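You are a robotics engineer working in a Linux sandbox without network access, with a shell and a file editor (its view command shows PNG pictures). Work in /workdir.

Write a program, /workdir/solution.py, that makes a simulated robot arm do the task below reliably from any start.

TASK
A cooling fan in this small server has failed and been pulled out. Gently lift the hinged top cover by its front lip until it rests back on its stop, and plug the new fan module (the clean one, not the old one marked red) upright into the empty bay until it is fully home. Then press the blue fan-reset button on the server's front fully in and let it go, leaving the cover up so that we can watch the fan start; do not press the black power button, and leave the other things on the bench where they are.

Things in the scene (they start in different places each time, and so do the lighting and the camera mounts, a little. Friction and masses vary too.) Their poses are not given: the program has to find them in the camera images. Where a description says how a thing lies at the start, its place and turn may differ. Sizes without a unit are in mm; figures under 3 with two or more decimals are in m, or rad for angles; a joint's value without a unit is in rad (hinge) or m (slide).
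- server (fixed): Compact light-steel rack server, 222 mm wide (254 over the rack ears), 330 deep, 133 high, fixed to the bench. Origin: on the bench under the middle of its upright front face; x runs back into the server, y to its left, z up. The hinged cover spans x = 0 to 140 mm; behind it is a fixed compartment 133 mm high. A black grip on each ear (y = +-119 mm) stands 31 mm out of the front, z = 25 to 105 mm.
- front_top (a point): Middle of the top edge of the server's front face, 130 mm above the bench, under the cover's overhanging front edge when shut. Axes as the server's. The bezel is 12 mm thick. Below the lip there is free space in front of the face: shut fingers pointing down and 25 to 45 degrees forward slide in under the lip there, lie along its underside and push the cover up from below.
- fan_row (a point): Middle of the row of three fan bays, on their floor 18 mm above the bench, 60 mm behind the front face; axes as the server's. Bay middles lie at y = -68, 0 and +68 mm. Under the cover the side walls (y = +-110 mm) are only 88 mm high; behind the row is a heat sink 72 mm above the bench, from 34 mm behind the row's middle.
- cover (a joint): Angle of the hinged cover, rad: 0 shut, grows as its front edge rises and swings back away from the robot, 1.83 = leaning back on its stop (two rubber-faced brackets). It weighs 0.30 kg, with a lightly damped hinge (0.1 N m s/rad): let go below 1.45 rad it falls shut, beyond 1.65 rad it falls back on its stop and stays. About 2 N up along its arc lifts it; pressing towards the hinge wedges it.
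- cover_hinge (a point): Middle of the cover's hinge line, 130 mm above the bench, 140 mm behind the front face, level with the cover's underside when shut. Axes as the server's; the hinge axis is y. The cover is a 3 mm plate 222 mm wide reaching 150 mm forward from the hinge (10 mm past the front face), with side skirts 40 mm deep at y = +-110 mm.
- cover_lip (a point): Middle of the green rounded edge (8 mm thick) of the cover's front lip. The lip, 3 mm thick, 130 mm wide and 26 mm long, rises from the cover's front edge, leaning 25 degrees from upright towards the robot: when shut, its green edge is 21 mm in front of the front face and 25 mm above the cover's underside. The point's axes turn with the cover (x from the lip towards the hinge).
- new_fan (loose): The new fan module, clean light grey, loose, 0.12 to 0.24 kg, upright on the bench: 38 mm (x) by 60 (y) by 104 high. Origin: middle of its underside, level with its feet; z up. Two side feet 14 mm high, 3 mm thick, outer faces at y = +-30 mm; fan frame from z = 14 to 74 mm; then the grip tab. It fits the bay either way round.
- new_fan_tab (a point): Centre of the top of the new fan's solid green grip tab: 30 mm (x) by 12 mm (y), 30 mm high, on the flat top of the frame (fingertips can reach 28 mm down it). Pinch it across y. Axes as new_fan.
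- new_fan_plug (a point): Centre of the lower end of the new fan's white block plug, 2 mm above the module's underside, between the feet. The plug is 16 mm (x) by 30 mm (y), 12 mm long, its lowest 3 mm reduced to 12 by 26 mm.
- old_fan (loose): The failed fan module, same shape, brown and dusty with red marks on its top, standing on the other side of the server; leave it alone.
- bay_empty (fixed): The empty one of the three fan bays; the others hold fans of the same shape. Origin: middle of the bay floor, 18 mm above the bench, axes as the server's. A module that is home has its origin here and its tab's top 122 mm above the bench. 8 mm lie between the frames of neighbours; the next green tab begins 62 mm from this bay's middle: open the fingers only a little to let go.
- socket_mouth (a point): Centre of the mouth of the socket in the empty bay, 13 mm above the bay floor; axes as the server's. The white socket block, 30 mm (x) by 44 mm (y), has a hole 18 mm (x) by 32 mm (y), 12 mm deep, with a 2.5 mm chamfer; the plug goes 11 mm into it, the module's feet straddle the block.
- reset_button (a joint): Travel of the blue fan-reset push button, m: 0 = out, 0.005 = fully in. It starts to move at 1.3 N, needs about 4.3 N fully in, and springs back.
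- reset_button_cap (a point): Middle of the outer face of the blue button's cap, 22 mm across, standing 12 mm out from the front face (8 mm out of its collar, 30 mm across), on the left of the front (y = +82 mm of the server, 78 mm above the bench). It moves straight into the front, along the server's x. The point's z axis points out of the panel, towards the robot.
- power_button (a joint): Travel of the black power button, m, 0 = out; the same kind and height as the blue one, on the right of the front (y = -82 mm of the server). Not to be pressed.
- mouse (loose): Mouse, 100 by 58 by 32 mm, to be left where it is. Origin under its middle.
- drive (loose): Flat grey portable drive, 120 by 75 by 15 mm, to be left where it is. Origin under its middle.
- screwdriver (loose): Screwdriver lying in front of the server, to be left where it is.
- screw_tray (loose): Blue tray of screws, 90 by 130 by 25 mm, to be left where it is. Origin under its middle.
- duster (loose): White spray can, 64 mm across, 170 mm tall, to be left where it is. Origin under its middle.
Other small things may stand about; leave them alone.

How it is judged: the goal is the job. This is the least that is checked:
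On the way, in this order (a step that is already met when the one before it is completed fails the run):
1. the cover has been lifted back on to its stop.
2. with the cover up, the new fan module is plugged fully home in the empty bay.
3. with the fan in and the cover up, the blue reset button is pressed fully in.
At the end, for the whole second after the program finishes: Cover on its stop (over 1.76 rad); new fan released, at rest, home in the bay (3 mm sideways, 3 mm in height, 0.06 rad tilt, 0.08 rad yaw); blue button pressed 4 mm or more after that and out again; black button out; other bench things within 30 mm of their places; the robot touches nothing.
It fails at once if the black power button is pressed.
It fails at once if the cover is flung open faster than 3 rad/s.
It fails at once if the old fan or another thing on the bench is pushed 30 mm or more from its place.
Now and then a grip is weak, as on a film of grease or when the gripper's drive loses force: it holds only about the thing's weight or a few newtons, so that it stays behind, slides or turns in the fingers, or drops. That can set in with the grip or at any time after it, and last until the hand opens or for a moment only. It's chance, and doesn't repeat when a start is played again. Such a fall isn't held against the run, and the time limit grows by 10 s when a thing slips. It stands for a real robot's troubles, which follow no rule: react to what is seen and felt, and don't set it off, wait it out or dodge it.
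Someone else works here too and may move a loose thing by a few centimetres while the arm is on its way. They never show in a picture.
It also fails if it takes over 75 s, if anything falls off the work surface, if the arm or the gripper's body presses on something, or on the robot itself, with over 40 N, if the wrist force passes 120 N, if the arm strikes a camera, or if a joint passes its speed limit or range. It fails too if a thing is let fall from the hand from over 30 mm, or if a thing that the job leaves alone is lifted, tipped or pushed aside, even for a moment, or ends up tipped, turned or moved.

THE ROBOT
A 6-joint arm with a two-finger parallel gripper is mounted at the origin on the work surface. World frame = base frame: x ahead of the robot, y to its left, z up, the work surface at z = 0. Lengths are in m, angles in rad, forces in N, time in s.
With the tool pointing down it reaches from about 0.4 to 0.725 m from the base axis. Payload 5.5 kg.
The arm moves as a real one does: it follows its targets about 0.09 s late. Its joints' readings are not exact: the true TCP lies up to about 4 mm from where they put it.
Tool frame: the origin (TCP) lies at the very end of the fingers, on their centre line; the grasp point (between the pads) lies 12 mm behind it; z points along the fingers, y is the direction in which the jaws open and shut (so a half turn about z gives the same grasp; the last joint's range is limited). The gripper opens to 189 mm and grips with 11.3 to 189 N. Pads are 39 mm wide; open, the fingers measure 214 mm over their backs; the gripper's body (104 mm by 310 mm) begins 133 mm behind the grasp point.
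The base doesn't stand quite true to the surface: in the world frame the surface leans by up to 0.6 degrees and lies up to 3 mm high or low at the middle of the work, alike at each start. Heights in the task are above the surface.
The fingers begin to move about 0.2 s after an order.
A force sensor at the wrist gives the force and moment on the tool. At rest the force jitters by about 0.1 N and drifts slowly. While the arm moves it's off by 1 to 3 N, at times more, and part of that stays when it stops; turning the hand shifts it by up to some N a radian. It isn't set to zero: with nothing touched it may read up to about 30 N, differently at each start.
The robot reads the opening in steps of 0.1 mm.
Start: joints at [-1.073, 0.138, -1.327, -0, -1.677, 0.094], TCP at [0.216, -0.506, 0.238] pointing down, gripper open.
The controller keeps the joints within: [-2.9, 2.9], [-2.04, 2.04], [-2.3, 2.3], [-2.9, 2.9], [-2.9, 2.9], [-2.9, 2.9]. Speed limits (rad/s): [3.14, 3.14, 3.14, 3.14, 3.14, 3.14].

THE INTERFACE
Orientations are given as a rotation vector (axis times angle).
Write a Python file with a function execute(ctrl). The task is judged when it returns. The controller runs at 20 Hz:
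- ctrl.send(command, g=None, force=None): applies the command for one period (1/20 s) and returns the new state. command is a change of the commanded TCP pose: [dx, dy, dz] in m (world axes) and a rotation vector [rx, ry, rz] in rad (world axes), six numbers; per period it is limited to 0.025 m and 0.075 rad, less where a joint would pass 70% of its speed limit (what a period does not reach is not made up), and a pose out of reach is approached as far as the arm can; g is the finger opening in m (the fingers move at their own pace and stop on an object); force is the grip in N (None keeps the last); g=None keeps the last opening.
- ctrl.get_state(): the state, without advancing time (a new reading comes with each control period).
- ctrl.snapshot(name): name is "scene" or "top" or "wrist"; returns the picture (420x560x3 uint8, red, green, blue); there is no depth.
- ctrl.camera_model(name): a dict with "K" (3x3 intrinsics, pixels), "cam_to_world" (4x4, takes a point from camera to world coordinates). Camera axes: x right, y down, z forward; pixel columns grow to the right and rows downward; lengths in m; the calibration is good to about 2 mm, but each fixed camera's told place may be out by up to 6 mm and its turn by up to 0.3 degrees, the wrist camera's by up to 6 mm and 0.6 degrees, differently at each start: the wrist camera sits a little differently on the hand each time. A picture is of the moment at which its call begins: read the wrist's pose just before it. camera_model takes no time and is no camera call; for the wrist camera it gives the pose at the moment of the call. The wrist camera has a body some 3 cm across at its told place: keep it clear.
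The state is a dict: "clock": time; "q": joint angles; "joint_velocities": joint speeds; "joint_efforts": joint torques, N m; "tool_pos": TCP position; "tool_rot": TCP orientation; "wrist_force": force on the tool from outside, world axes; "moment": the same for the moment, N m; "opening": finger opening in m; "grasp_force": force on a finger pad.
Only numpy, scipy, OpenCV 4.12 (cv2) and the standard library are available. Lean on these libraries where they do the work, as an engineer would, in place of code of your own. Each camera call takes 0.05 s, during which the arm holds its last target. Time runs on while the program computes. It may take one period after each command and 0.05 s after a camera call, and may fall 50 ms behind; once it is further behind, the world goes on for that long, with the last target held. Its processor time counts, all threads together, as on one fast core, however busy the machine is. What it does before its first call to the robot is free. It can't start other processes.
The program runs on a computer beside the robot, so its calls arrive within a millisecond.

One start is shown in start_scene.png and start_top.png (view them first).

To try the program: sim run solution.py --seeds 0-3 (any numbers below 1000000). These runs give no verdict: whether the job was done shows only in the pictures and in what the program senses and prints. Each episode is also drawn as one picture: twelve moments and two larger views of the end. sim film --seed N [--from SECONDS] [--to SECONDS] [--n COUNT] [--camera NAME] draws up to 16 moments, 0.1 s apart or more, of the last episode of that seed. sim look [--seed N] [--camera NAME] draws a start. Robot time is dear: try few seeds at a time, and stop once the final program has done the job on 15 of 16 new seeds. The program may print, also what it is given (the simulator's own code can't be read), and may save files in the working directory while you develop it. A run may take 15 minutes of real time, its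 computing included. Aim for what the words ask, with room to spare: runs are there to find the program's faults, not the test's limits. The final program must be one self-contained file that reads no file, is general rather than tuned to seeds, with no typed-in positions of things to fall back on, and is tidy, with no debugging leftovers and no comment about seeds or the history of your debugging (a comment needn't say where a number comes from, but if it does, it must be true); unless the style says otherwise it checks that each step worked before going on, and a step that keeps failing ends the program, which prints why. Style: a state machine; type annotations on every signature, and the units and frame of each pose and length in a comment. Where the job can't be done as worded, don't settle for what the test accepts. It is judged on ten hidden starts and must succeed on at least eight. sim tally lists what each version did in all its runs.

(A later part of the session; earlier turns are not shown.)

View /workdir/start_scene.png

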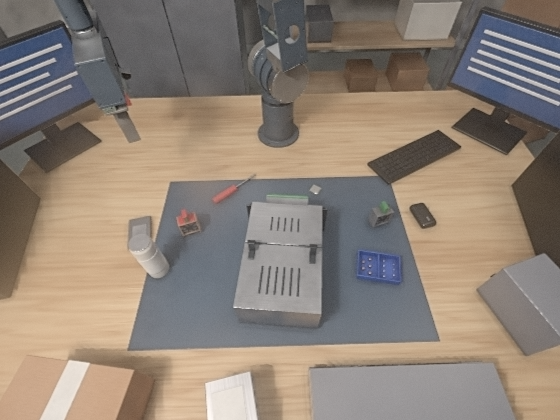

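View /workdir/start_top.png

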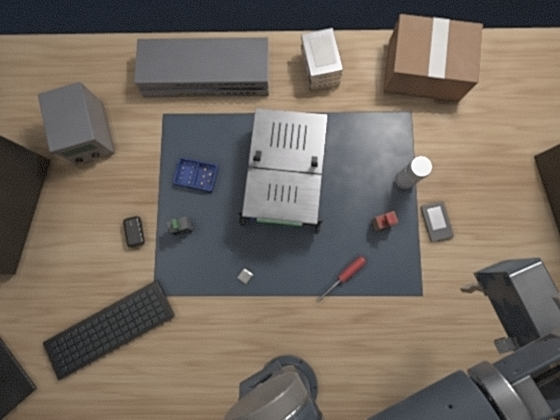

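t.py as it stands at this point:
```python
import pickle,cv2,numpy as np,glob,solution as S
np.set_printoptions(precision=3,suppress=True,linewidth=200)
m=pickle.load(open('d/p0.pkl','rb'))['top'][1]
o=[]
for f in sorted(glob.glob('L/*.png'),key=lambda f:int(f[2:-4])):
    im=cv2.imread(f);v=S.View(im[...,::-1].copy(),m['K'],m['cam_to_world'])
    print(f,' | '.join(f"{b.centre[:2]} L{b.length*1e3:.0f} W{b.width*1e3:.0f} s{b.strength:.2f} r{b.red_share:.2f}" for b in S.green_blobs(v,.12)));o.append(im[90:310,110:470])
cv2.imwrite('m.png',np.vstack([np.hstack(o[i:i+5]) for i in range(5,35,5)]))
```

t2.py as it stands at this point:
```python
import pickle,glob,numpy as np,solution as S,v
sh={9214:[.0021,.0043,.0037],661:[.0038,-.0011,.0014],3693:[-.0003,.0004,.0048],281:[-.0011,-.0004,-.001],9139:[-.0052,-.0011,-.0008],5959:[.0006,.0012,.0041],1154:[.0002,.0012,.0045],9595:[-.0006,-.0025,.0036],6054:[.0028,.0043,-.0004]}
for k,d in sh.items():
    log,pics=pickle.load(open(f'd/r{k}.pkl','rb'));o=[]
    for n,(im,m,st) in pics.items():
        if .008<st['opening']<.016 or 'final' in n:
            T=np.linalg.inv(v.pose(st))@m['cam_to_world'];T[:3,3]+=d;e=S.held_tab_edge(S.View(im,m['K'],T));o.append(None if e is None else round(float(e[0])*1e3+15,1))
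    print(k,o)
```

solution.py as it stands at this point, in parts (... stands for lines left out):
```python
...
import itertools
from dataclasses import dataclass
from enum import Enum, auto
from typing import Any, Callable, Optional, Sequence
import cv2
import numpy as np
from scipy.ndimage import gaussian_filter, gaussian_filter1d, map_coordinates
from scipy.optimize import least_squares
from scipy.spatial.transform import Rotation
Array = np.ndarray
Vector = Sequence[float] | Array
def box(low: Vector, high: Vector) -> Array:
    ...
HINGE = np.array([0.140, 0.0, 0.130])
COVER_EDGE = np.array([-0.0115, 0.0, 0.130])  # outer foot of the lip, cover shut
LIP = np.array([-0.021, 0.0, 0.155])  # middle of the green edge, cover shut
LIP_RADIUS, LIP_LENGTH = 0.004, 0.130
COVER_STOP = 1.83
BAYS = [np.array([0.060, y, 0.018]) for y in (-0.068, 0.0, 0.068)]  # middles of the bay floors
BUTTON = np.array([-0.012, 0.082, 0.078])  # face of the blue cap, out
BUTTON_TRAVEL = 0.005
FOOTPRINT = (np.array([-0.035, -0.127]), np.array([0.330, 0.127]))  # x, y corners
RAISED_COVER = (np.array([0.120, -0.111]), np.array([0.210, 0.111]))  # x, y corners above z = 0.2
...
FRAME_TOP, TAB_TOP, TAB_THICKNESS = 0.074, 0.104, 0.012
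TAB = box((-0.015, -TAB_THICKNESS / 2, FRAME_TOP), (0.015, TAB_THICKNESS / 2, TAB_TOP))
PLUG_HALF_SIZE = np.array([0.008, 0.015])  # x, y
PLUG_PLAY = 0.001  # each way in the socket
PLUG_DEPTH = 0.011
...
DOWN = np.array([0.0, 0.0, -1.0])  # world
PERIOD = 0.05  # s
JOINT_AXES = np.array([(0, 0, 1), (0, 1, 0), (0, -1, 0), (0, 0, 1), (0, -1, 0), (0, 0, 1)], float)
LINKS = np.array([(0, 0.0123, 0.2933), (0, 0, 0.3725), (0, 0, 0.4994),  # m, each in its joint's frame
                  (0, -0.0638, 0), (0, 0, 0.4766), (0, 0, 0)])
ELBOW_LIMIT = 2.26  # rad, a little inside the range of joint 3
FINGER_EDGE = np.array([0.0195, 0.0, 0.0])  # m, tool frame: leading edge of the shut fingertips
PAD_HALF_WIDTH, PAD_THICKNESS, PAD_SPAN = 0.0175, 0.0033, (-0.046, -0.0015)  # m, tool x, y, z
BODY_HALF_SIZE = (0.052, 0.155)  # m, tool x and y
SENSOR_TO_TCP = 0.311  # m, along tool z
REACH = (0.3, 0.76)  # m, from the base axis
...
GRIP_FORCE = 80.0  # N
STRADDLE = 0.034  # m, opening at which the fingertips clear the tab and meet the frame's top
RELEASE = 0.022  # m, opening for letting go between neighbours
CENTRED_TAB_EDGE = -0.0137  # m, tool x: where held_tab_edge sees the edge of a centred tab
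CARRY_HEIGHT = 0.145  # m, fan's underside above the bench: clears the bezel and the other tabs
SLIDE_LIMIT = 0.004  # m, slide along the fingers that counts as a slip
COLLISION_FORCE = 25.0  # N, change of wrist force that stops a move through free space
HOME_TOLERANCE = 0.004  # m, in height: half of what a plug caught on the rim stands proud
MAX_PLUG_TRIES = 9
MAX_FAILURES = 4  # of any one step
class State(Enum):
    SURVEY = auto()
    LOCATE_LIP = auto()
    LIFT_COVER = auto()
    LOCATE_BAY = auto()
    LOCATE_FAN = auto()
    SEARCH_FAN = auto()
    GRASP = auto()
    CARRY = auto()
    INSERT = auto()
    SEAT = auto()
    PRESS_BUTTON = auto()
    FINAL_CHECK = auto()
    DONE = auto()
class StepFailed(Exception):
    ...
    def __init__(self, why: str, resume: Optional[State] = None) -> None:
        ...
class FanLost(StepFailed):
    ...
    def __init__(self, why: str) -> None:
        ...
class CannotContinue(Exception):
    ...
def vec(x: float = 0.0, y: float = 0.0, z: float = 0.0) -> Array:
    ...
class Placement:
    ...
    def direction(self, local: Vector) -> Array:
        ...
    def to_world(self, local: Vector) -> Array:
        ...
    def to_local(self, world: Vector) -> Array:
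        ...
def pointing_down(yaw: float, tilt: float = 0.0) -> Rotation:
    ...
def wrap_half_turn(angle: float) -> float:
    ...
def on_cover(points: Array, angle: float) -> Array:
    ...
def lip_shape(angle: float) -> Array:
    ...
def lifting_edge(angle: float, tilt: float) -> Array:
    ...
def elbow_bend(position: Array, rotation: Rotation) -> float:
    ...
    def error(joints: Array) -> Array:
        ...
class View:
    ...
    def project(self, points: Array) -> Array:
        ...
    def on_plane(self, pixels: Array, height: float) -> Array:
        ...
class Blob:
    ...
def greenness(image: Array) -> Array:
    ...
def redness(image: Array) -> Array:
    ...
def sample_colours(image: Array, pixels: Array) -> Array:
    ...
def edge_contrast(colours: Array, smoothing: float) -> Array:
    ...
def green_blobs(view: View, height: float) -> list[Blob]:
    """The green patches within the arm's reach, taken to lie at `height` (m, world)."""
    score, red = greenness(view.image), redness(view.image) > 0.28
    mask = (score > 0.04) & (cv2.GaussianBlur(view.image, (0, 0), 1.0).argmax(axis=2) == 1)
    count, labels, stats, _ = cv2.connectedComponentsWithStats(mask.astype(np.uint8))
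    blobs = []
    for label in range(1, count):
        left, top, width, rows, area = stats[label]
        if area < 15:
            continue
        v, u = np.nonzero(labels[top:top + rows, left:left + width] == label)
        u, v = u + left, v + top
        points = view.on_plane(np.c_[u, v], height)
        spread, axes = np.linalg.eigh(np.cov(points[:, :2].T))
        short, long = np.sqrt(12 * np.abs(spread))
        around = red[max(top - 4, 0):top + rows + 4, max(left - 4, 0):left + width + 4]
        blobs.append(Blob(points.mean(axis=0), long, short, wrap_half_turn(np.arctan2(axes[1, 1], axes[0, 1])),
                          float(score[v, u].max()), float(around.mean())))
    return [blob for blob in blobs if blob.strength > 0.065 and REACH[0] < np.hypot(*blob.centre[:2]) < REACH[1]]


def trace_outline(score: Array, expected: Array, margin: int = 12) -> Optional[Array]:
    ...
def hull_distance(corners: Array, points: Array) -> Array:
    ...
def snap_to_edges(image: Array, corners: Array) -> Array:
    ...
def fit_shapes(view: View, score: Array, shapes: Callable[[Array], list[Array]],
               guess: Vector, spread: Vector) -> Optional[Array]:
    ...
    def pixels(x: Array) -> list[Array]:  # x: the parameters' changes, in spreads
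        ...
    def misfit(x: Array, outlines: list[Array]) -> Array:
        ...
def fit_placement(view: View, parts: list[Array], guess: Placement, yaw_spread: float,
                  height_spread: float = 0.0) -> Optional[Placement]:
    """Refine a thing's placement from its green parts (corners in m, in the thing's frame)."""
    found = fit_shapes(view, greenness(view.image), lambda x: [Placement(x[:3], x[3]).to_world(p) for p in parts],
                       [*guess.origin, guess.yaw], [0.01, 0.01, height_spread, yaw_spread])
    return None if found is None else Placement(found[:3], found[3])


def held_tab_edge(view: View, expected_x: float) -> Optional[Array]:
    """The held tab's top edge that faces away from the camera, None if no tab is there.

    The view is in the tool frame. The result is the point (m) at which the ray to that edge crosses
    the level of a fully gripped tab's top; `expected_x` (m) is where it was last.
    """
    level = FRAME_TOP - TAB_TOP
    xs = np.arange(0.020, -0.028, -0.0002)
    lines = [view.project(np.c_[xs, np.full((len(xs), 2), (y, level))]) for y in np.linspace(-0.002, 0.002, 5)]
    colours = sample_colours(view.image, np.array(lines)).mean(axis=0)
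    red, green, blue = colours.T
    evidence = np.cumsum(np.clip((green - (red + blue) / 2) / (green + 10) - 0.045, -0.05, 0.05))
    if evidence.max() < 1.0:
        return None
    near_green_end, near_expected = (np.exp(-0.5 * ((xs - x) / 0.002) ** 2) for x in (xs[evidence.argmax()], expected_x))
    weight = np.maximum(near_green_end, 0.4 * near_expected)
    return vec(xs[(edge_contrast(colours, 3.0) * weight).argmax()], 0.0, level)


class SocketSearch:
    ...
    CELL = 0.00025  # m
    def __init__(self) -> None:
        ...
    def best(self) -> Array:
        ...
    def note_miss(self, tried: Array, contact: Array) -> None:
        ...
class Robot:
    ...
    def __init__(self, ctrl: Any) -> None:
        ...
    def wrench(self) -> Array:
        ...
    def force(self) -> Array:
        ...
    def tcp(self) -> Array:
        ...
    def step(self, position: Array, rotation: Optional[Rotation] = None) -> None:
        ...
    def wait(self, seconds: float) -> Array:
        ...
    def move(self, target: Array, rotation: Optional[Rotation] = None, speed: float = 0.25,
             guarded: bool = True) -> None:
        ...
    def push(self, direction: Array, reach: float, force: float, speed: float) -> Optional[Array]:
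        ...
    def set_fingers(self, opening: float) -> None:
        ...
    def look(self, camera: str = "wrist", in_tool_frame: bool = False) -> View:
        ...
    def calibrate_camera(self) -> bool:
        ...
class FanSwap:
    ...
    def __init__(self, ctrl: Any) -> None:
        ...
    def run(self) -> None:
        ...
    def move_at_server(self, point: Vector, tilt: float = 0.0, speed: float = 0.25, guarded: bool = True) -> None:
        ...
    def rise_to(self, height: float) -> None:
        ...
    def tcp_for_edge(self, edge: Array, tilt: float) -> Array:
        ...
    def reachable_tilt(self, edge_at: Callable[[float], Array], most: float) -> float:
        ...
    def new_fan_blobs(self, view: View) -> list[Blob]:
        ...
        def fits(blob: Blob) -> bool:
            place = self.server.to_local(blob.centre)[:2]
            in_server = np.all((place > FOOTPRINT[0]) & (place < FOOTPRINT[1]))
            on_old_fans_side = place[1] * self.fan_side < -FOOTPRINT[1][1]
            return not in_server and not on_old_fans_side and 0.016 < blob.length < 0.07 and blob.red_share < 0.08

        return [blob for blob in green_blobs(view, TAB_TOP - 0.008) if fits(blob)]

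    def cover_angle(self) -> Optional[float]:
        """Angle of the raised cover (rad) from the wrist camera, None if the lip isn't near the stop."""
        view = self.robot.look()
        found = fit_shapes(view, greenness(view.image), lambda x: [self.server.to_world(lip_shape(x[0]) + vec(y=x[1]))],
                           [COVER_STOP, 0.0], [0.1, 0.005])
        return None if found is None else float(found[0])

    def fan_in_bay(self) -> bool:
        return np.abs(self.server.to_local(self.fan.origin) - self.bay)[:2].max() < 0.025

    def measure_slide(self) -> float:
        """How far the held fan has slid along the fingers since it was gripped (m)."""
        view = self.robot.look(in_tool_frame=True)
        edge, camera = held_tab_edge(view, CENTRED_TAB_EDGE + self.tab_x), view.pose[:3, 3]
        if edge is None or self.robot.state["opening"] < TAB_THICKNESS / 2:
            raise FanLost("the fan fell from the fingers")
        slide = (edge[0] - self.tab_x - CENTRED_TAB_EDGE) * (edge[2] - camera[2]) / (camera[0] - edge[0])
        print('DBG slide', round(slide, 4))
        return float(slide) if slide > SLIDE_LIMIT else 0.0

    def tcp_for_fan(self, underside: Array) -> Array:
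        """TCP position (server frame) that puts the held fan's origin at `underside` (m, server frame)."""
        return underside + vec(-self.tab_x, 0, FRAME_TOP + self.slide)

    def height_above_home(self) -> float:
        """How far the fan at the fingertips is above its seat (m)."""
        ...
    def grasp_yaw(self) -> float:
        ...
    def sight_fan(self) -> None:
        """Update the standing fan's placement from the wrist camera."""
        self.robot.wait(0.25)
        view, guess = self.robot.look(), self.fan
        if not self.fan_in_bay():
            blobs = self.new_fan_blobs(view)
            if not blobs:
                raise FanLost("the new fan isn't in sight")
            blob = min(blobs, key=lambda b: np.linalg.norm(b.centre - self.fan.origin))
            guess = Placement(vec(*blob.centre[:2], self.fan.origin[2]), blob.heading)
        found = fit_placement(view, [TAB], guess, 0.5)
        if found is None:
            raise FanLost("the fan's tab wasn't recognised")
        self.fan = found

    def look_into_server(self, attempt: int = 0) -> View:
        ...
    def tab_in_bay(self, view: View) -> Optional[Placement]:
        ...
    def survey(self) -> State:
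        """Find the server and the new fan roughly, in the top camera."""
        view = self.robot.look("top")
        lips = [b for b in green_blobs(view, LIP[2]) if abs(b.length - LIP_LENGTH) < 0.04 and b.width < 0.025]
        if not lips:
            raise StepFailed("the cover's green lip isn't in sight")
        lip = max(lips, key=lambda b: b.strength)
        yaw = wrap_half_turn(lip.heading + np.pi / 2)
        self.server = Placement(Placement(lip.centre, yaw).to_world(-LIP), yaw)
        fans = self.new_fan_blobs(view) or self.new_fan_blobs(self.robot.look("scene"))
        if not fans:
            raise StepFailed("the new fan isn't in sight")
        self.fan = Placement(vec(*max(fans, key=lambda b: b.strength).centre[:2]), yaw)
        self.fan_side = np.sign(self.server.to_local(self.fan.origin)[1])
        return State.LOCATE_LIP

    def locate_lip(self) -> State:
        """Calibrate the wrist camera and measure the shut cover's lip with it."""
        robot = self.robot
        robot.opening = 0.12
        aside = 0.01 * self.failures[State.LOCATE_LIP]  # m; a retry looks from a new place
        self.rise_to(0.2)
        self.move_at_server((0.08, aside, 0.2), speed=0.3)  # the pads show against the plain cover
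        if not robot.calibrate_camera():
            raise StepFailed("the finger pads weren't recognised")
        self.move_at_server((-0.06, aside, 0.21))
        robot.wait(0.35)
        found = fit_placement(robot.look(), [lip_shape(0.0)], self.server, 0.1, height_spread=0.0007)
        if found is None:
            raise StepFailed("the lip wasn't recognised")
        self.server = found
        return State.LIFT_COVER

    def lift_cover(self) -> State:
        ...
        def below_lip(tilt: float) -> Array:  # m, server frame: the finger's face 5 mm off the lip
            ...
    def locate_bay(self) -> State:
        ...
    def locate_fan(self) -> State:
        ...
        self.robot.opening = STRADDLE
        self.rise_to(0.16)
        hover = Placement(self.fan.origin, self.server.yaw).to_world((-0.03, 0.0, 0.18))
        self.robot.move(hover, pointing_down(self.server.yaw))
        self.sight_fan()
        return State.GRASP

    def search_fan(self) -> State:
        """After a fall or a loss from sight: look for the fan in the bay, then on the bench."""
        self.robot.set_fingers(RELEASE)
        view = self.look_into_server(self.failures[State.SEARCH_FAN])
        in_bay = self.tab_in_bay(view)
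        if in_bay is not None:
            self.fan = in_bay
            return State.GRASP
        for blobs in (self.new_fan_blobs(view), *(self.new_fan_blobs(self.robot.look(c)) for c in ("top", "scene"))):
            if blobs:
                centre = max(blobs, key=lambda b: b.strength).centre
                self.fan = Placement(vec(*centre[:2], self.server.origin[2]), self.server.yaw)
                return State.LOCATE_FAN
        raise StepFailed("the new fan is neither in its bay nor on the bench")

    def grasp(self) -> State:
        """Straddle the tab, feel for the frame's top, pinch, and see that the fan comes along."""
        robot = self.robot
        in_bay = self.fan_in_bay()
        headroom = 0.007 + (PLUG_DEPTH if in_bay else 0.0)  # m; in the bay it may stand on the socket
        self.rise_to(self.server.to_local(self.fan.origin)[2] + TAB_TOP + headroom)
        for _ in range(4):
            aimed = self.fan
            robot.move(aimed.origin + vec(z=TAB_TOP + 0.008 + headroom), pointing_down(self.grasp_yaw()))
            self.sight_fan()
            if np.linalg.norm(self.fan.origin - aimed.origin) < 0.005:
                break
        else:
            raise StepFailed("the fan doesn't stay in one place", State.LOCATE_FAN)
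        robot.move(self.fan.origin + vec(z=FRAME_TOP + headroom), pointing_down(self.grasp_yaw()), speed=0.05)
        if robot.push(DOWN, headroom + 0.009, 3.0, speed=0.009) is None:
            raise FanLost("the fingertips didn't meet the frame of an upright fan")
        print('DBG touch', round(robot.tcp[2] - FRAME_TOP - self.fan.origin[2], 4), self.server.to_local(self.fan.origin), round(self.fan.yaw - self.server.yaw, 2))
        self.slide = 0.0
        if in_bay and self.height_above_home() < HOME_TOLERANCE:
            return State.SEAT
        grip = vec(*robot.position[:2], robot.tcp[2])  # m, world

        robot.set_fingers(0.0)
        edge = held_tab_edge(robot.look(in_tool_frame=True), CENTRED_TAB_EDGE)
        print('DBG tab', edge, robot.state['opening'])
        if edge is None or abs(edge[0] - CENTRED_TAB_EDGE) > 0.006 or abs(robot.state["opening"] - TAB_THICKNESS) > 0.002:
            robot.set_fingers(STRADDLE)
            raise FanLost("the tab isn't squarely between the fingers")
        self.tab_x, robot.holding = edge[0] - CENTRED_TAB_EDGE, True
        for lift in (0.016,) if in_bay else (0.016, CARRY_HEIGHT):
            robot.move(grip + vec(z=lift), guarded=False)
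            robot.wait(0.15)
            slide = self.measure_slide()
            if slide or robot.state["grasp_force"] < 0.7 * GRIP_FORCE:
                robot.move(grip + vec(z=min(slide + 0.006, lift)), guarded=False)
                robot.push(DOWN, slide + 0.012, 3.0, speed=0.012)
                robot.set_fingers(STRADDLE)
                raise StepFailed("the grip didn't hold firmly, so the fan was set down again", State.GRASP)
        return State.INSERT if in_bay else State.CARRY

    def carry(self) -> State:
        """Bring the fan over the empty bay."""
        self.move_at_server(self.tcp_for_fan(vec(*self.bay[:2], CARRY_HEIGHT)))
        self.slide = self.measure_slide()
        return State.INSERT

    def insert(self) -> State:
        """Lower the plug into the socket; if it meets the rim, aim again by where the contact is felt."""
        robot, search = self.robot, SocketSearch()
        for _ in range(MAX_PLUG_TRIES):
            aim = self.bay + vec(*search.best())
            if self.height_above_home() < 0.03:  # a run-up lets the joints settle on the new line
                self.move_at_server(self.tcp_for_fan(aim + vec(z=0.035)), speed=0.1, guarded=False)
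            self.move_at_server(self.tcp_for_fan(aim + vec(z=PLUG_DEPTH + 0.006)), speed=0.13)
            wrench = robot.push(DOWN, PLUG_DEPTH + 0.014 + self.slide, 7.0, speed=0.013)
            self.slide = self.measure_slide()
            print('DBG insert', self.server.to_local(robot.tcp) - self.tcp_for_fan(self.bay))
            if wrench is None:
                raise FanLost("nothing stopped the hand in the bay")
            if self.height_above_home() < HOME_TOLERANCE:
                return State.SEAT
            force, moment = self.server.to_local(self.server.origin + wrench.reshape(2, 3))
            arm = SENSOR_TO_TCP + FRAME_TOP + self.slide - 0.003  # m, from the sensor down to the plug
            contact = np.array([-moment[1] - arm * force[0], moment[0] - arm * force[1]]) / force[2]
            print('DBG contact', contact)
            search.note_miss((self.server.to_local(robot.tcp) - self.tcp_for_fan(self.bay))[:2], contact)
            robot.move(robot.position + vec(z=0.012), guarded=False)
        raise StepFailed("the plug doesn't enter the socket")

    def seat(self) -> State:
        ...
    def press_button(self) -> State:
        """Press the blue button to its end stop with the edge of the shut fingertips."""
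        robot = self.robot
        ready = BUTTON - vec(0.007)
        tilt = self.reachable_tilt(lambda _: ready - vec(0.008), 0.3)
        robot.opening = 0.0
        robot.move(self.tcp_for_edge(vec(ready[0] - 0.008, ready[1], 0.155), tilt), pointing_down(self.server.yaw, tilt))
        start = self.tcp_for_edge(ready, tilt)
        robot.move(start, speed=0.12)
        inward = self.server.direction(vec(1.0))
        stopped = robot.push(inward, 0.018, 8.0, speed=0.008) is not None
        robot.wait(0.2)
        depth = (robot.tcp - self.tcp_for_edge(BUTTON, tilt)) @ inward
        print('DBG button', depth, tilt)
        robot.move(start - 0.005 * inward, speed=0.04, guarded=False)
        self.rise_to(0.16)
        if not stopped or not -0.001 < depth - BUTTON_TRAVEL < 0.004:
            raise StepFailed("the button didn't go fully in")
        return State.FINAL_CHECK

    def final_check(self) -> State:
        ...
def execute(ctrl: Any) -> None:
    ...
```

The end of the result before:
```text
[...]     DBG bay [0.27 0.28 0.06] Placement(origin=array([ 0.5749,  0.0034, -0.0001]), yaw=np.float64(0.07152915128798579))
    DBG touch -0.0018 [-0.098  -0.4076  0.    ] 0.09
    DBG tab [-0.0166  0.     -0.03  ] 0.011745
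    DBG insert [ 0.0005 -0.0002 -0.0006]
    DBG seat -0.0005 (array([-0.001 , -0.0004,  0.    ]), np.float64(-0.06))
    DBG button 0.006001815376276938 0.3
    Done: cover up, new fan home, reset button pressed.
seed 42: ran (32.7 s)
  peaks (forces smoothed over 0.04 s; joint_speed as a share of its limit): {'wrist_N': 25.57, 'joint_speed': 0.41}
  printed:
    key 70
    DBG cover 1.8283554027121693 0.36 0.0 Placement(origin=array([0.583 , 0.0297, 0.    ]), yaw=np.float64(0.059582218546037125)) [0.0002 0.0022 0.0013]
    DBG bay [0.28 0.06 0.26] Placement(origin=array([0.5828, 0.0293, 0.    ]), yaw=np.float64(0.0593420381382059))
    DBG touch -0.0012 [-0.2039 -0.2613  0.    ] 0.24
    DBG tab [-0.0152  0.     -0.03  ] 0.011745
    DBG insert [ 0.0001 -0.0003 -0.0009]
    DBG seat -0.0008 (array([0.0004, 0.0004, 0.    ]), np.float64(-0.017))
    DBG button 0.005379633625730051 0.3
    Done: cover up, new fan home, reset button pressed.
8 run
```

```bash
cd /workdir; python3 - <<'E'
import pickle,cv2,numpy as np,solution as S
log,pics=pickle.load(open('d/r5773.pkl','rb'));L=list(pics.values())
print(S.green_blobs(S.View(L[0][0],L[0][1]['K'],L[0][1]['cam_to_world']),.155))
im=L[2][0];print(S.green_blobs(S.View(im,L[2][1]['K'],L[2][1]['cam_to_world']),.155))
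g=S.greenness(im);print(g[175:205:2,210:350:10].round(2))
c=np.hstack([im[140:240,180:380,::-1],cv2.cvtColor(np.clip(g[140:240,180:380]*1000,0,255).astype('u1'),cv2.COLOR_GRAY2BGR)])
cv2.imwrite('m.png',cv2.resize(c,None,fx=4,fy=4,interpolation=cv2.INTER_CUBIC))
E
```

View /workdir/m.png

```text
[Blob(centre=array([ 0.481856  , -0.02480879,  0.155     ]), length=np.float64(0.1277758800535604), width=np.float64(0.01630374646022853), heading=np.float64(-1.5356667466305067), strength=0.0978945791721344, red_share=0.0), Blob(centre=array([0.4443246 , 0.38332146, 0.155     ]), length=np.float64(0.029659752819289203), width=np.float64(0.02161303351924422), heading=np.float64(0.5546222366825324), strength=0.14755307137966156, red_share=0.0)]
[Blob(centre=array([ 0.48770187, -0.02310504,  0.155     ]), length=np.float64(0.13347981862927724), width=np.float64(0.011667215748604317), heading=np.float64(-1.5200618638018244), strength=0.2623146176338196, red_share=0.025507246376811593), Blob(centre=array([ 0.45599066, -0.24543331,  0.155     ]), length=np.float64(0.022371193287046256), width=np.float64(0.007081402868598622), heading=np.float64(-0.029048837556091556), strength=0.17631684243679047, red_share=0.25806451612903225), Blob(centre=array([0.29051318, 0.24888734, 0.155     ]), length=np.float64(0.045191762706649374), width=np.float64(0.024452366924472217), heading=np.float64(-1.4393877939327635), strength=0.07618691772222519, red_share=0.0), Blob(centre=array([ 0.30671395, -0.29747726,  0.155     ]), length=np.float64(0.09361382591834054), width=np.float64(0.022167012502907424), heading=np.float64(1.5672908740264582), strength=0.0741313025355339, red_share=0.0)]
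[[ 0.06  0.07  0.08  0.09  0.1   0.11  0.12  0.13  0.16  0.17  0.18  0.18
   0.2   0.07]
 [ 0.16  0.18  0.2   0.21  0.21  0.23  0.23  0.23  0.24  0.25  0.25  0.25
   0.25  0.12]
 [ 0.24  0.24  0.24  0.25  0.25  0.25  0.24  0.23  0.24  0.25  0.25  0.24
   0.24  0.12]
 [ 0.23  0.21  0.2   0.2   0.2   0.18  0.16  0.18  0.19  0.2   0.2   0.19
   0.19  0.08]
 [ 0.19  0.17  0.16  0.17  0.16  0.07  0.06  0.14  0.14  0.14  0.13  0.11
   0.11  0.03]
 [ 0.11  0.1   0.11  0.12  0.07 -0.16 -0.14  0.07  0.06  0.06  0.05  0.03
   0.03  0.01]
 [ 0.04  0.03  0.04  0.04 -0.11 -0.35 -0.26  0.01  0.01  0.01  0.01  0.
   0.    0.  ]
 [ 0.01  0.    0.01  0.   -0.26 -0.38 -0.22  0.    0.   -0.    0.    0.
   0.    0.  ]
 [-0.   -0.    0.   -0.   -0.37 -0.37 -0.14 -0.    0.   -0.    0.   -0.
   0.   -0.  ]
 [ 0.   -0.    0.   -0.   -0.46 -0.37 -0.08 -0.    0.    0.    0.   -0.
   0.    0.  ]
 [-0.   -0.    0.   -0.   -0.49 -0.4  -0.04 -0.    0.    0.    0.    0.
  -0.    0.  ]
 [-0.    0.    0.   -0.   -0.48 -0.43 -0.02 -0.   -0.    0.    0.    0.
  -0.   -0.  ]
 [-0.   -0.   -0.   -0.02 -0.48 -0.45 -0.01 -0.   -0.    0.   -0.    0.
  -0.   -0.  ]
 [-0.   -0.    0.   -0.04 -0.47 -0.43 -0.   -0.   -0.   -0.    0.    0.
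  -0.    0.  ]
 [-0.   -0.   -0.   -0.08 -0.44 -0.4  -0.   -0.   -0.    0.   -0.   -0.
  -0.    0.  ]]
```

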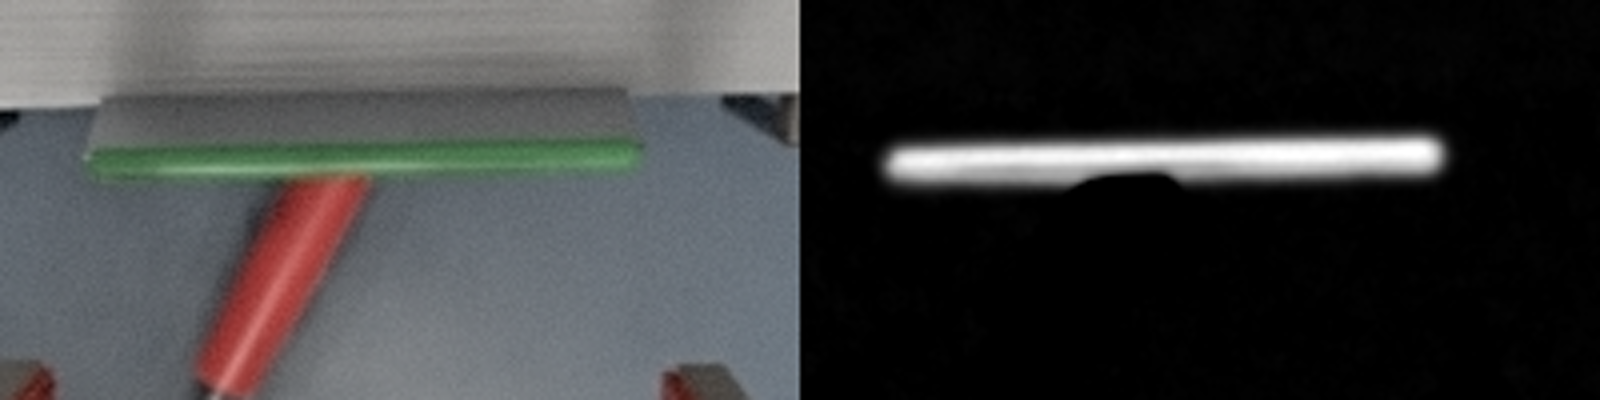

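```bash
cd /workdir; python3 - <<'E'
exec(open('ed.py').read())
rep("""        u, v = u + left, v + top
""","""        u, v = u + left, v + top
        peak = float(score[v, u].max())
        core = score[v, u] > 0.35 * peak
        if peak < 0.065 or core.sum() < 10:
            continue
        u, v = u[core], v[core]
""")
rep("float(score[v, u].max()), float(around","peak, float(around")
rep("blob.strength > 0.065 and ","")
rep("""        around = red[max(top - 4, 0):top + rows + 4, max(left - 4, 0):left + width + 4]
""","""        around = red[max(v.min() - 4, 0):v.max() + 5, max(u.min() - 4, 0):u.max() + 5]
""")
between("        view = self.robot.look(\"top\")\n        lips","        fans = ","""        view = self.robot.look("top")
        self.server = server_from_lip(view)
""")
rep("centre[:2]), yaw)\n        self.fan_side","centre[:2]), self.server.yaw)\n        self.fan_side")
rep("def held_tab_edge",'''def server_from_lip(view: View) -> Placement:
    """The server's rough placement (world), from the green edge of the shut cover."""
    lips = [b for b in green_blobs(view, LIP[2]) if abs(b.length - LIP_LENGTH) < 0.04 and b.width < 0.03]
    if not lips:
        raise StepFailed("the shut cover's green lip isn't in sight")
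    lip = max(lips, key=lambda b: b.strength)
    yaw = wrap_half_turn(lip.heading + np.pi / 2)
    return Placement(Placement(lip.centre, yaw).to_world(-LIP), yaw)


def held_tab_edge''')
rep("        found = fit_placement(robot.look(), [lip_shape(0.0)], self.server,","        view = robot.look()\n        found = fit_placement(view, [lip_shape(0.0)], server_from_lip(view),")
rep("blob = min(blobs, key=lambda b: np.linalg.norm(b.centre - self.fan.origin))","blob = max(blobs, key=lambda b: b.strength - np.linalg.norm(b.centre - self.fan.origin))")
rep("            return not in_server and not on_old_fans_side and 0.016 < blob.length < 0.07 and blob.red_share < 0.08","            return (not in_server and not on_old_fans_side and 0.016 < blob.length < 0.07\n                    and blob.strength > 0.085 and blob.red_share < 0.08)")
rep("-0.001 < depth - BUTTON_TRAVEL","-0.002 < depth - BUTTON_TRAVEL")
save()
E
python3 t.py | awk -F'|' '{print NF, $0}' | cut -c1-110 | awk '{print $1,$2,$0}' | grep -o -E "^[0-9]+|L[0-9]+ W[0-9]+" | tr '\n' ' '
cat > fault.py <<'E'
exec(open('/workdir/dev.py').read())
MODE={5773:'behind',9595:'lift',6650:'carry',975:'bay',8318:'slide',70:'slide2'}
base=W.send
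def send(s,c,g=None,force=None):
    if not hasattr(s,'n'):s.n=None;s.mode=MODE.get(int(abs(s.c.camera_model('top')['cam_to_world'][0][3])*1e6)%10000);print('mode',s.mode);s.k=0
    st=s.c.get_state();tag=s.tag();z=st['tool_pos'][2];held=.008<st['opening']<.0135 and g==0
    s.k+=tag=='carry'
    if s.n is None and held:
        m=s.mode
        if m=='behind' and st['grasp_force']>50:s.n=(25,.0128)
        if m=='lift' and z>.11 and tag=='grasp':s.n=(8,.02)
        if m=='carry' and s.k==8:s.n=(8,.02)
        if m=='bay' and tag=='insert' and z<.2:s.n=(8,.02)
        if m=='slide' and s.k==8:s.n=(1,.0122)
        if m=='slide2' and s.k==8:s.n=(2,.012)
        if s.n:print('FAULT',st['clock'])
    if s.n and s.n[0]>0:
        if g==0:g=s.n[1]
        s.n=(s.n[0]-1,s.n[1])
    r=s.c.send(c,g=g,force=force);s.log.append(dict(r,tag=tag,cmd=c));return r
W.send=send
E
sim run fault.py --seeds 26,9,15,31,37,42 | grep -v -e "DBG cover" -e "DBG bay" | cut -c1-220
```

```text
2 L131 W21 L32 W22 2 L36 W25 L131 W20 2 L137 W18 L30 W22 2 L38 W20 L130 W18 2 L131 W18 L33 W27 2 L130 W17 L34 W22 2 L126 W17 L32 W23 2 L136 W21 L37 W25 2 L135 W21 L32 W23 2 L135 W20 L31 W23 2 L130 W18 L29 W22 2 L133 W20 L31 W22 2 L135 W19 L37 W24 2 L130 W21 L37 W20 2 L134 W19 L32 W20 2 L127 W16 L32 W22 2 L134 W18 L32 W21 2 L137 W19 L35 W24 2 L132 W18 L33 W22 2 L135 W19 L33 W23 2 L128 W18 L30 W20 2 L131 W17 L30 W20 2 L130 W18 L30 W21 2 L131 W18 L33 W21 2 L139 W19 L36 W20 2 L134 W17 L32 W23 2 L121 W14 L33 W19 2 L138 W19 L34 W22 2 L41 W22 L137 W21 2 L134 W18 L32 W20 2 L130 W17 L32 W21 2 L131 W17 L36 W21 2 L137 W19 L32 W22 2 L136 W21 L33 W23 2 L133 W19 L30 W21 2 L129 W18 L37 W22 seed 26: ran (38.55 s)
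  peaks (forces smoothed over 0.04 s; joint_speed as a share of its limit): {'wrist_N': 25.28, 'joint_speed': 0.39}
  printed:
    key 5773
    mode behind
    DBG touch 0.0011 [-0.0341  0.4316  0.    ] 0.44
    FAULT 17.6
    DBG tab [-0.0138  0.     -0.03  ] 0.011745
    DBG slide 0.0135
    19.9 s, GRASP: the grip didn't hold firmly, so the fan was set down again
    DBG touch 0.0011 [-0.0343  0.4324  0.    ] 0.43
    DBG tab [-0.014  0.    -0.03 ] 0.011745
    DBG slide 0.0
    DBG slide 0.0
    DBG slide 0.0004
    DBG slide -0.0007
    DBG insert [ 0.0001 -0.0003 -0.0004]
    DBG seat -0.0004 (array([ 0.0006, -0.0002,  0.    ]), np.float64(-0.002))
    DBG button 0.006536978800155974 0.3
    Done: cover up, new fan home, reset button pressed.
seed 9: ran (47.1 s)
  peaks (forces smoothed over 0.04 s; joint_speed as a share of its limit): {'wrist_N': 16.83, 'joint_speed': 0.37}; upsets: ['new_fan was moved 22 mm at 13.4 s']
  printed:
    key 9595
    mode lift
    DBG touch 0.0007 [-0.0605  0.4098  0.    ] -0.14
    DBG tab [-0.0148  0.     -0.03  ] 0.011745
    DBG slide 0.0004
    FAULT 18.35
    18.9 s, GRASP: the fan fell from the fingers
    27.7 s, GRASP: the fingertips didn't meet the frame of an upright fan
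    36.8 s, GRASP: the fingertips didn't meet the frame of an upright fan
    Stopped: GRASP keeps failing: the fingertips didn't meet the frame of an upright fan
seed 15: ran (63.2 s)
  peaks (forces smoothed over 0.04 s; joint_speed as a share of its limit): {'wrist_N': 18.76, 'joint_speed': 0.4}
  printed:
    key 6650
    mode carry
    DBG touch -0.0015 [-0.034  -0.3813  0.    ] 0.6
    DBG tab [-0.0154  0.     -0.03  ] 0.011745
    DBG slide 0.0004
    DBG slide 0.0004
    FAULT 20.25
    20.9 s, CARRY: the fan fell from the fingers
    33.4 s, GRASP: the fan doesn't stay in one place
    42.9 s, GRASP: the fan doesn't stay in one place
    52.3 s, GRASP: the fan doesn't stay in one place
    Stopped: GRASP keeps failing: the fan doesn't stay in one place
seed 31: ran (32.35 s)
  peaks (forces smoothed over 0.04 s; joint_speed as a share of its limit): {'wrist_N': 28.56, 'joint_speed': 0.42}; upsets: ['new_fan was moved 18 mm at 1.1 s']
  printed:
    key 975
    mode bay
    DBG touch -0.0012 [-0.1126 -0.2104  0.    ] 0.04
    DBG tab [-0.015  0.    -0.03 ] 0.011745
    DBG slide 0.0
    DBG slide 0.0004
    DBG slide 0.0023
    FAULT 20.15
    DBG slide 0.0175
    DBG insert [0.001  0.0002 0.0011]
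    DBG seat -0.001 (array([ 0.0001, -0.0001,  0.    ]), np.float64(0.006))
    DBG button 0.006378304636771712 0.3
    Done: cover up, new fan home, reset button pressed.
seed 37: ran (31.3 s)
  peaks (forces smoothed over 0.04 s; joint_speed as a share of its limit): {'wrist_N': 28.55, 'joint_speed': 0.39}
  printed:
    key 8318
    mode slide
    DBG touch 0.0002 [-0.0158  0.2412  0.    ] -0.1
    DBG tab [-0.014  0.    -0.03 ] 0.011745
    DBG slide 0.0
    DBG slide 0.0004
    FAULT 18.8
    DBG slide 0.0
    DBG slide -0.0004
    DBG insert [ 0.0002 -0.0004 -0.0006]
    DBG seat -0.0006 (array([0.0002, 0.0001, 0.    ]), np.float64(0.009))
    DBG button 0.0050103785910543715 0.3
    Done: cover up, new fan home, reset button pressed.
seed 42: ran (32.7 s)
  peaks (forces smoothed over 0.04 s; joint_speed as a share of its limit): {'wrist_N': 24.31, 'joint_speed': 0.41}
  printed:
    key 70
    mode slide2
    DBG touch -0.0012 [-0.2039 -0.2614  0.    ] 0.25
    DBG tab [-0.0152  0.     -0.03  ] 0.011745
    DBG slide 0.0
    DBG slide -0.0004
    FAULT 19.55
    DBG slide 0.0008
    DBG slide 0.0004
    DBG insert [ 0.0003 -0.0005  0.    ]
    DBG seat -0.0008 (array([-0.0005,  0.0004,  0.    ]), np.float64(-0.012))
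    DBG button 0.005378646732637786 0.3
    Done: cover up, new fan home, reset button pressed.
seed 9 drawn, picture: /workdir/pics/film_34_9.png
seed 15 drawn, picture: /workdir/pics/film_34_15.png
seed 26 drawn, picture: /workdir/pics/film_34_26.png
seed 31 drawn, picture: /workdir/pics/film_34_31.png
seed 37 drawn, picture: /workdir/pics/film_34_37.png
seed 42 drawn, picture: /workdir/pics/film_34_42.png
6 run
```

```bash
cd /workdir; python3 - <<'E'
import pickle,cv2,numpy as np
o=[]
for k in(9595,6650):
    log,pics=pickle.load(open(f'd/r{k}.pkl','rb'));ks=list(pics);i=[j for j,n in enumerate(ks) if 'search' in n][0];print(ks[i:i+8])
    for n in ks[i:i+6]:
        im=pics[n][0][...,::-1].copy();cv2.putText(im,n,(5,20),0,.7,(0,255,255),2);o.append(im)
cv2.imwrite('m.png',np.vstack([np.hstack(o[i:i+3]) for i in range(0,12,3)]))
E
```

View /workdir/m.png

```text
['10_search_fan_21.5', '11_search_fan_21.6', '12_search_fan_21.6', '13_locate_fan_23.3', '14_grasp_24.2', '15_grasp_24.8', '16_search_fan_30.6', '17_search_fan_30.6']
['10_search_fan_22.5', '11_search_fan_22.6', '12_search_fan_22.6', '13_locate_fan_24.5', '14_grasp_26.2', '15_grasp_29.7', '16_grasp_32.0', '17_grasp_33.4']
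```

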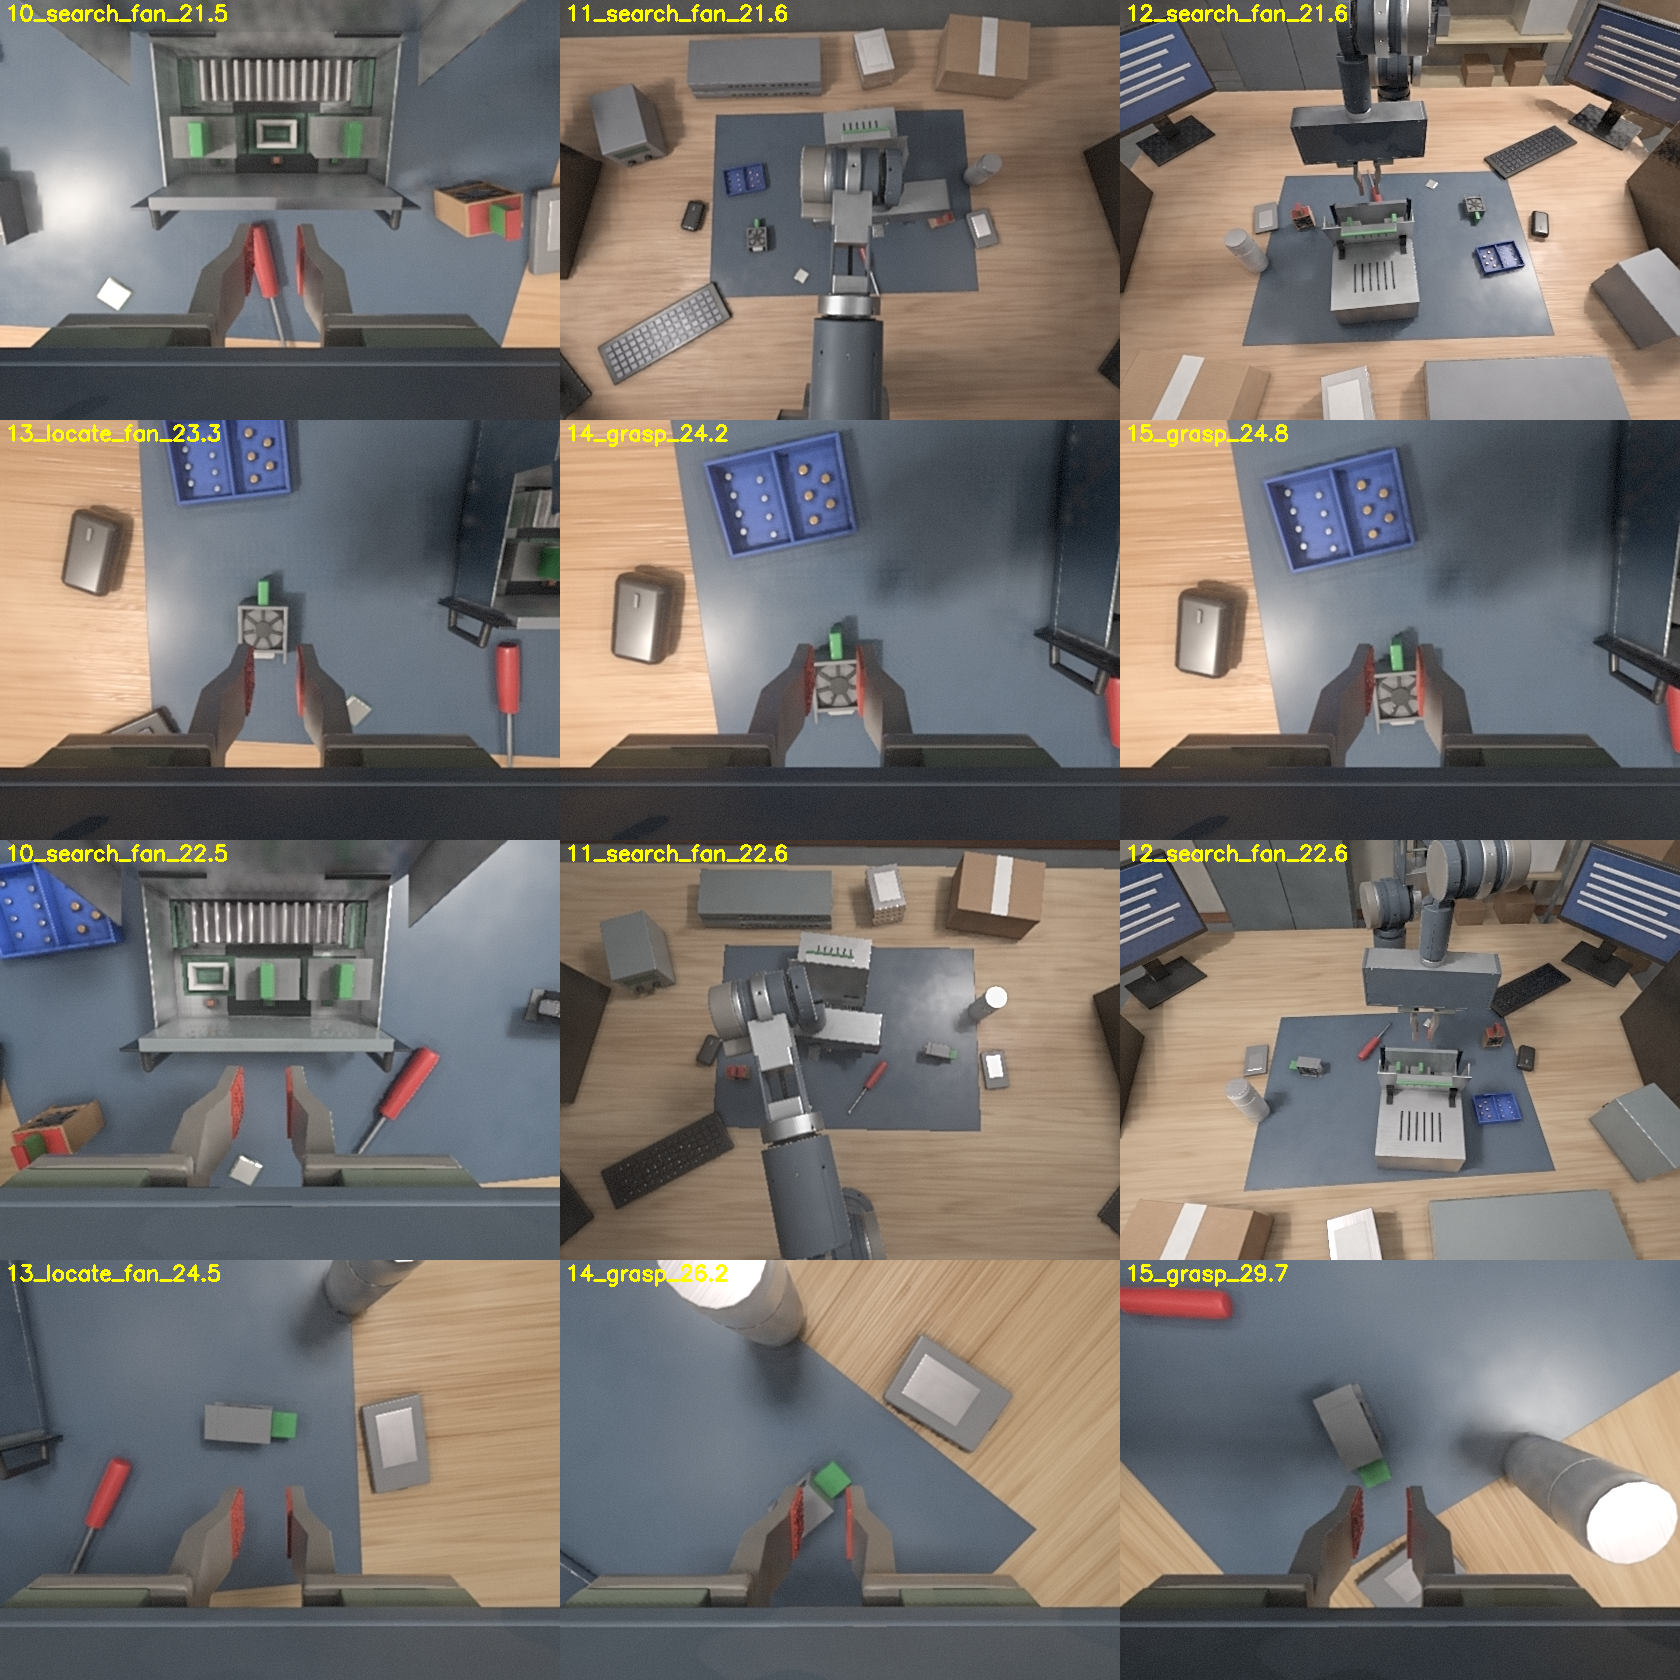

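```bash
cd /workdir; cat > t7.py <<'E'
import pickle,glob,numpy as np,solution as S,v
for f in sorted(glob.glob('d/r*.pkl')):
    log,pics=pickle.load(open(f,'rb'));o=[]
    for n,(im,m,st) in pics.items():
        if 'locate_fan' in n:
            V=S.View(im,m['K'],m['cam_to_world']);B=[b for b in S.green_blobs(V,.096) if np.linalg.norm(b.centre[:2]-st['tool_pos'][:2])<.09]
            b=max(B,key=lambda b:b.strength);p=S.fit_placement(V,[S.TAB],S.Placement(S.vec(*b.centre[:2]),b.heading),.5,.05)
            o.append((round(float(b.length*1e3)),round(float(b.width*1e3)),None if p is None else round(p.origin[2]*1e3)))
    print(f,o)
E
python3 t7.py
```

```text
d/r1154.pkl [(32, 14, -5)]
d/r281.pkl [(31, 15, -48)]
d/r3693.pkl [(35, 15, -14)]
d/r5773.pkl [(32, 15, -60)]
d/r5959.pkl [(35, 16, -13)]
d/r6054.pkl [(31, 15, -41)]
d/r6086.pkl [(33, 14, -49)]
d/r6313.pkl [(33, 15, -18)]
d/r661.pkl [(33, 14, -16)]
d/r6650.pkl [(32, 16, -36), (28, 26, 14), (29, 27, 158), (28, 28, 150), (28, 27, 161)]
d/r70.pkl [(34, 15, -14)]
d/r8057.pkl [(34, 14, -15)]
d/r8318.pkl [(32, 14, -16)]
d/r9139.pkl [(32, 15, -28)]
d/r9214.pkl [(32, 13, -9)]
d/r9595.pkl [(34, 15, -33), (27, 15, -81), (27, 14, -59), (27, 14, -65)]
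d/r975.pkl [(33, 14, -60)]
d/r9991.pkl [(32, 15, -10)]
```

```bash
cd /workdir; python3 - <<'E'
exec(open('ed.py').read())
between("    def search_fan","    def grasp(",'''    def search_fan(self) -> State:
        """After a fall or a loss from sight: find the fan in the bay, or standing on the bench."""
        robot = self.robot
        robot.set_fingers(STRADDLE)
        view = self.look_into_server(self.failures[State.SEARCH_FAN])
        in_bay = self.tab_in_bay(view)
        if in_bay is not None:
            self.fan = in_bay
            return State.GRASP
        blobs = self.new_fan_blobs(view) or self.fan_in_fixed_cameras()
        if not blobs:
            raise StepFailed("the new fan is neither in its bay nor on the bench")
        centre = max(blobs, key=lambda b: b.strength).centre
        self.fan = Placement(vec(*centre[:2], self.server.origin[2]), self.server.yaw)
        self.locate_fan()
        first = self.fan.origin
        robot.move(robot.position + self.server.direction(vec(y=-0.1 * self.fan_side)))
        self.sight_fan()
        print('DBG parallax', np.linalg.norm(self.fan.origin - first))
        if np.linalg.norm(self.fan.origin - first) > 0.01:  # parallax: the tab is far below its upright height
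            raise CannotContinue("the new fan has toppled over and must be stood up by hand")
        return State.LOCATE_FAN

''')
rep('''        view = self.robot.look("top")
        self.server = server_from_lip(view)
        fans = self.new_fan_blobs(view) or self.new_fan_blobs(self.robot.look("scene"))
''','''        self.server = server_from_lip(self.robot.look("top"))
        fans = self.fan_in_fixed_cameras()
''')
rep("    def cover_angle",'''    def fan_in_fixed_cameras(self) -> list[Blob]:
        return self.new_fan_blobs(self.robot.look("top")) or self.new_fan_blobs(self.robot.look("scene"))

    def cover_angle''')
between("    def measure_slide","    def tcp_for_fan",'''    def update_slide(self) -> None:
        """Measure how far the held fan has slid along the fingers since it was gripped."""
        if self.robot.state["opening"] < TAB_THICKNESS / 2:
            raise FanLost("the fan fell from the fingers")
        view, gripped_x = self.robot.look(in_tool_frame=True), CENTRED_TAB_EDGE + self.tab_x
        edge, camera = held_tab_edge(view, gripped_x), view.pose[:3, 3]
        if edge is not None:
            slide = (edge[0] - gripped_x) * (edge[2] - camera[2]) / (camera[0] - edge[0])
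            self.slide = min(slide, TAB_TOP - FRAME_TOP) if slide > SLIDE_LIMIT else 0.0

''')
rep("""            slide = self.measure_slide()
            if slide or""","""            self.update_slide()
            if self.slide or""")
rep("min(slide + 0.006, lift)","min(self.slide + 0.006, lift)")
rep("robot.push(DOWN, slide + 0.012","robot.push(DOWN, self.slide + 0.012")
rep("""CARRY_HEIGHT)))
        self.slide = self.measure_slide()
""","""CARRY_HEIGHT)))
""")
rep("self.slide = self.measure_slide()","self.update_slide()")
rep("""            aim = self.bay""","""            self.update_slide()
            aim = self.bay""")
save()
E
cat > fault.py <<'E'
exec(open('/workdir/dev.py').read())
K=lambda c:int(abs(c.camera_model('top')['cam_to_world'][0][3])*1e6)%10000
def send(s,c,g=None,force=None):
    if not hasattr(s,'n'):s.n=None;s.key=K(s.c)
    st=s.c.get_state();tag=s.tag()
    if s.n is None and s.key==9595 and .008<st['opening']<.0135 and g==0 and st['tool_pos'][2]>.11 and tag=='grasp':s.n=8
    if s.n:
        s.n-=1
        if g==0:g=.02
    r=s.c.send(c,g=g,force=force);s.log.append(dict(r,tag=tag,cmd=c));return r
W.send=send
ins=S.FanSwap.insert
def insert(self):
    k=K(self.robot.ctrl)
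    if k in(8318,975) and not hasattr(self,'once'):
        self.once=1;aim=self.bay+(S.vec(.0022) if k==8318 else S.vec(-.002,.005))
        self.move_at_server(self.tcp_for_fan(aim+S.vec(z=.017)),speed=.13);self.robot.push(S.DOWN,.025,7,speed=.013);return S.State.SEAT
    if k==70:self.tab_x0=self.tab_x;self.bay=self.bay+S.vec(.003,-.0025)
    r=ins(self)
    if k==70:self.bay=self.bay-S.vec(.003,-.0025)
    return r
S.FanSwap.insert=insert
E
sim run fault.py --seeds 9,31,37,42 | grep -v -e "DBG cover" -e "DBG bay" | cut -c1-220
```

```text
seed 9: ran (25.7 s)
  peaks (forces smoothed over 0.04 s; joint_speed as a share of its limit): {'wrist_N': 17.08, 'joint_speed': 0.37}; upsets: ['new_fan was moved 22 mm at 13.5 s']
  printed:
    key 9595
    DBG touch 0.0007 [-0.0609  0.4096  0.    ] -0.13
    DBG tab [-0.0146  0.     -0.03  ] 0.011745
    19.1 s, GRASP: the fan fell from the fingers
    DBG parallax 0.018339697402256945
    Stopped: the new fan has toppled over and must be stood up by hand
seed 31: ran (29.2 s)
  peaks (forces smoothed over 0.04 s; joint_speed as a share of its limit): {'wrist_N': 19.76, 'joint_speed': 0.42}; upsets: ['new_fan was moved 18 mm at 1.1 s']
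  printed:
    key 975
    DBG touch -0.0012 [-0.1122 -0.211   0.    ] 0.04
    DBG tab [-0.0142  0.     -0.03  ] 0.011745
    DBG seat 0.0096 None
    23.6 s, SEAT: the fan isn't home in the bay
    24.6 s, SEARCH_FAN: the new fan is neither in its bay nor on the bench
    25.6 s, SEARCH_FAN: the new fan is neither in its bay nor on the bench
    26.7 s, SEARCH_FAN: the new fan is neither in its bay nor on the bench
    Stopped: SEARCH_FAN keeps failing: the new fan is neither in its bay nor on the bench
seed 37: ran (25.95 s)
  peaks (forces smoothed over 0.04 s; joint_speed as a share of its limit): {'wrist_N': 22.83, 'joint_speed': 0.39}
  printed:
    key 8318
    DBG touch 0.0002 [-0.0161  0.2414  0.    ] -0.08
    DBG tab [-0.0136  0.     -0.03  ] 0.011745
    DBG seat 0.007 (array([ 0.0001, -0.0012,  0.    ]), np.float64(0.0))
    23.6 s, SEAT: the fan isn't home in the bay
    Stopped: the fan stands too near the raised cover for the hand to reach it
seed 42: ran (37.2 s)
  peaks (forces smoothed over 0.04 s; joint_speed as a share of its limit): {'wrist_N': 21.2, 'joint_speed': 0.41}
  printed:
    key 70
    DBG touch -0.0012 [-0.2028 -0.261   0.    ] 0.23
    DBG tab [-0.016  0.    -0.03 ] 0.011745
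    DBG insert [ 0.0002 -0.0002  0.0095]
    DBG contact [-0.0003 -0.003 ]
    DBG insert [-0.0014  0.0011  0.0067]
    DBG contact [0.0109 0.0026]
    DBG insert [-0.0026  0.0012 -0.0009]
    DBG seat -0.0008 (array([0.0005, 0.0004, 0.    ]), np.float64(-0.007))
    DBG button 0.00545280712641785 0.3
    Done: cover up, new fan home, reset button pressed.
seed 9 drawn, picture: /workdir/pics/film_38_9.png
seed 31 drawn, picture: /workdir/pics/film_38_31.png
seed 37 drawn, picture: /workdir/pics/film_38_37.png
seed 42 drawn, picture: /workdir/pics/film_38_42.png
4 run
```

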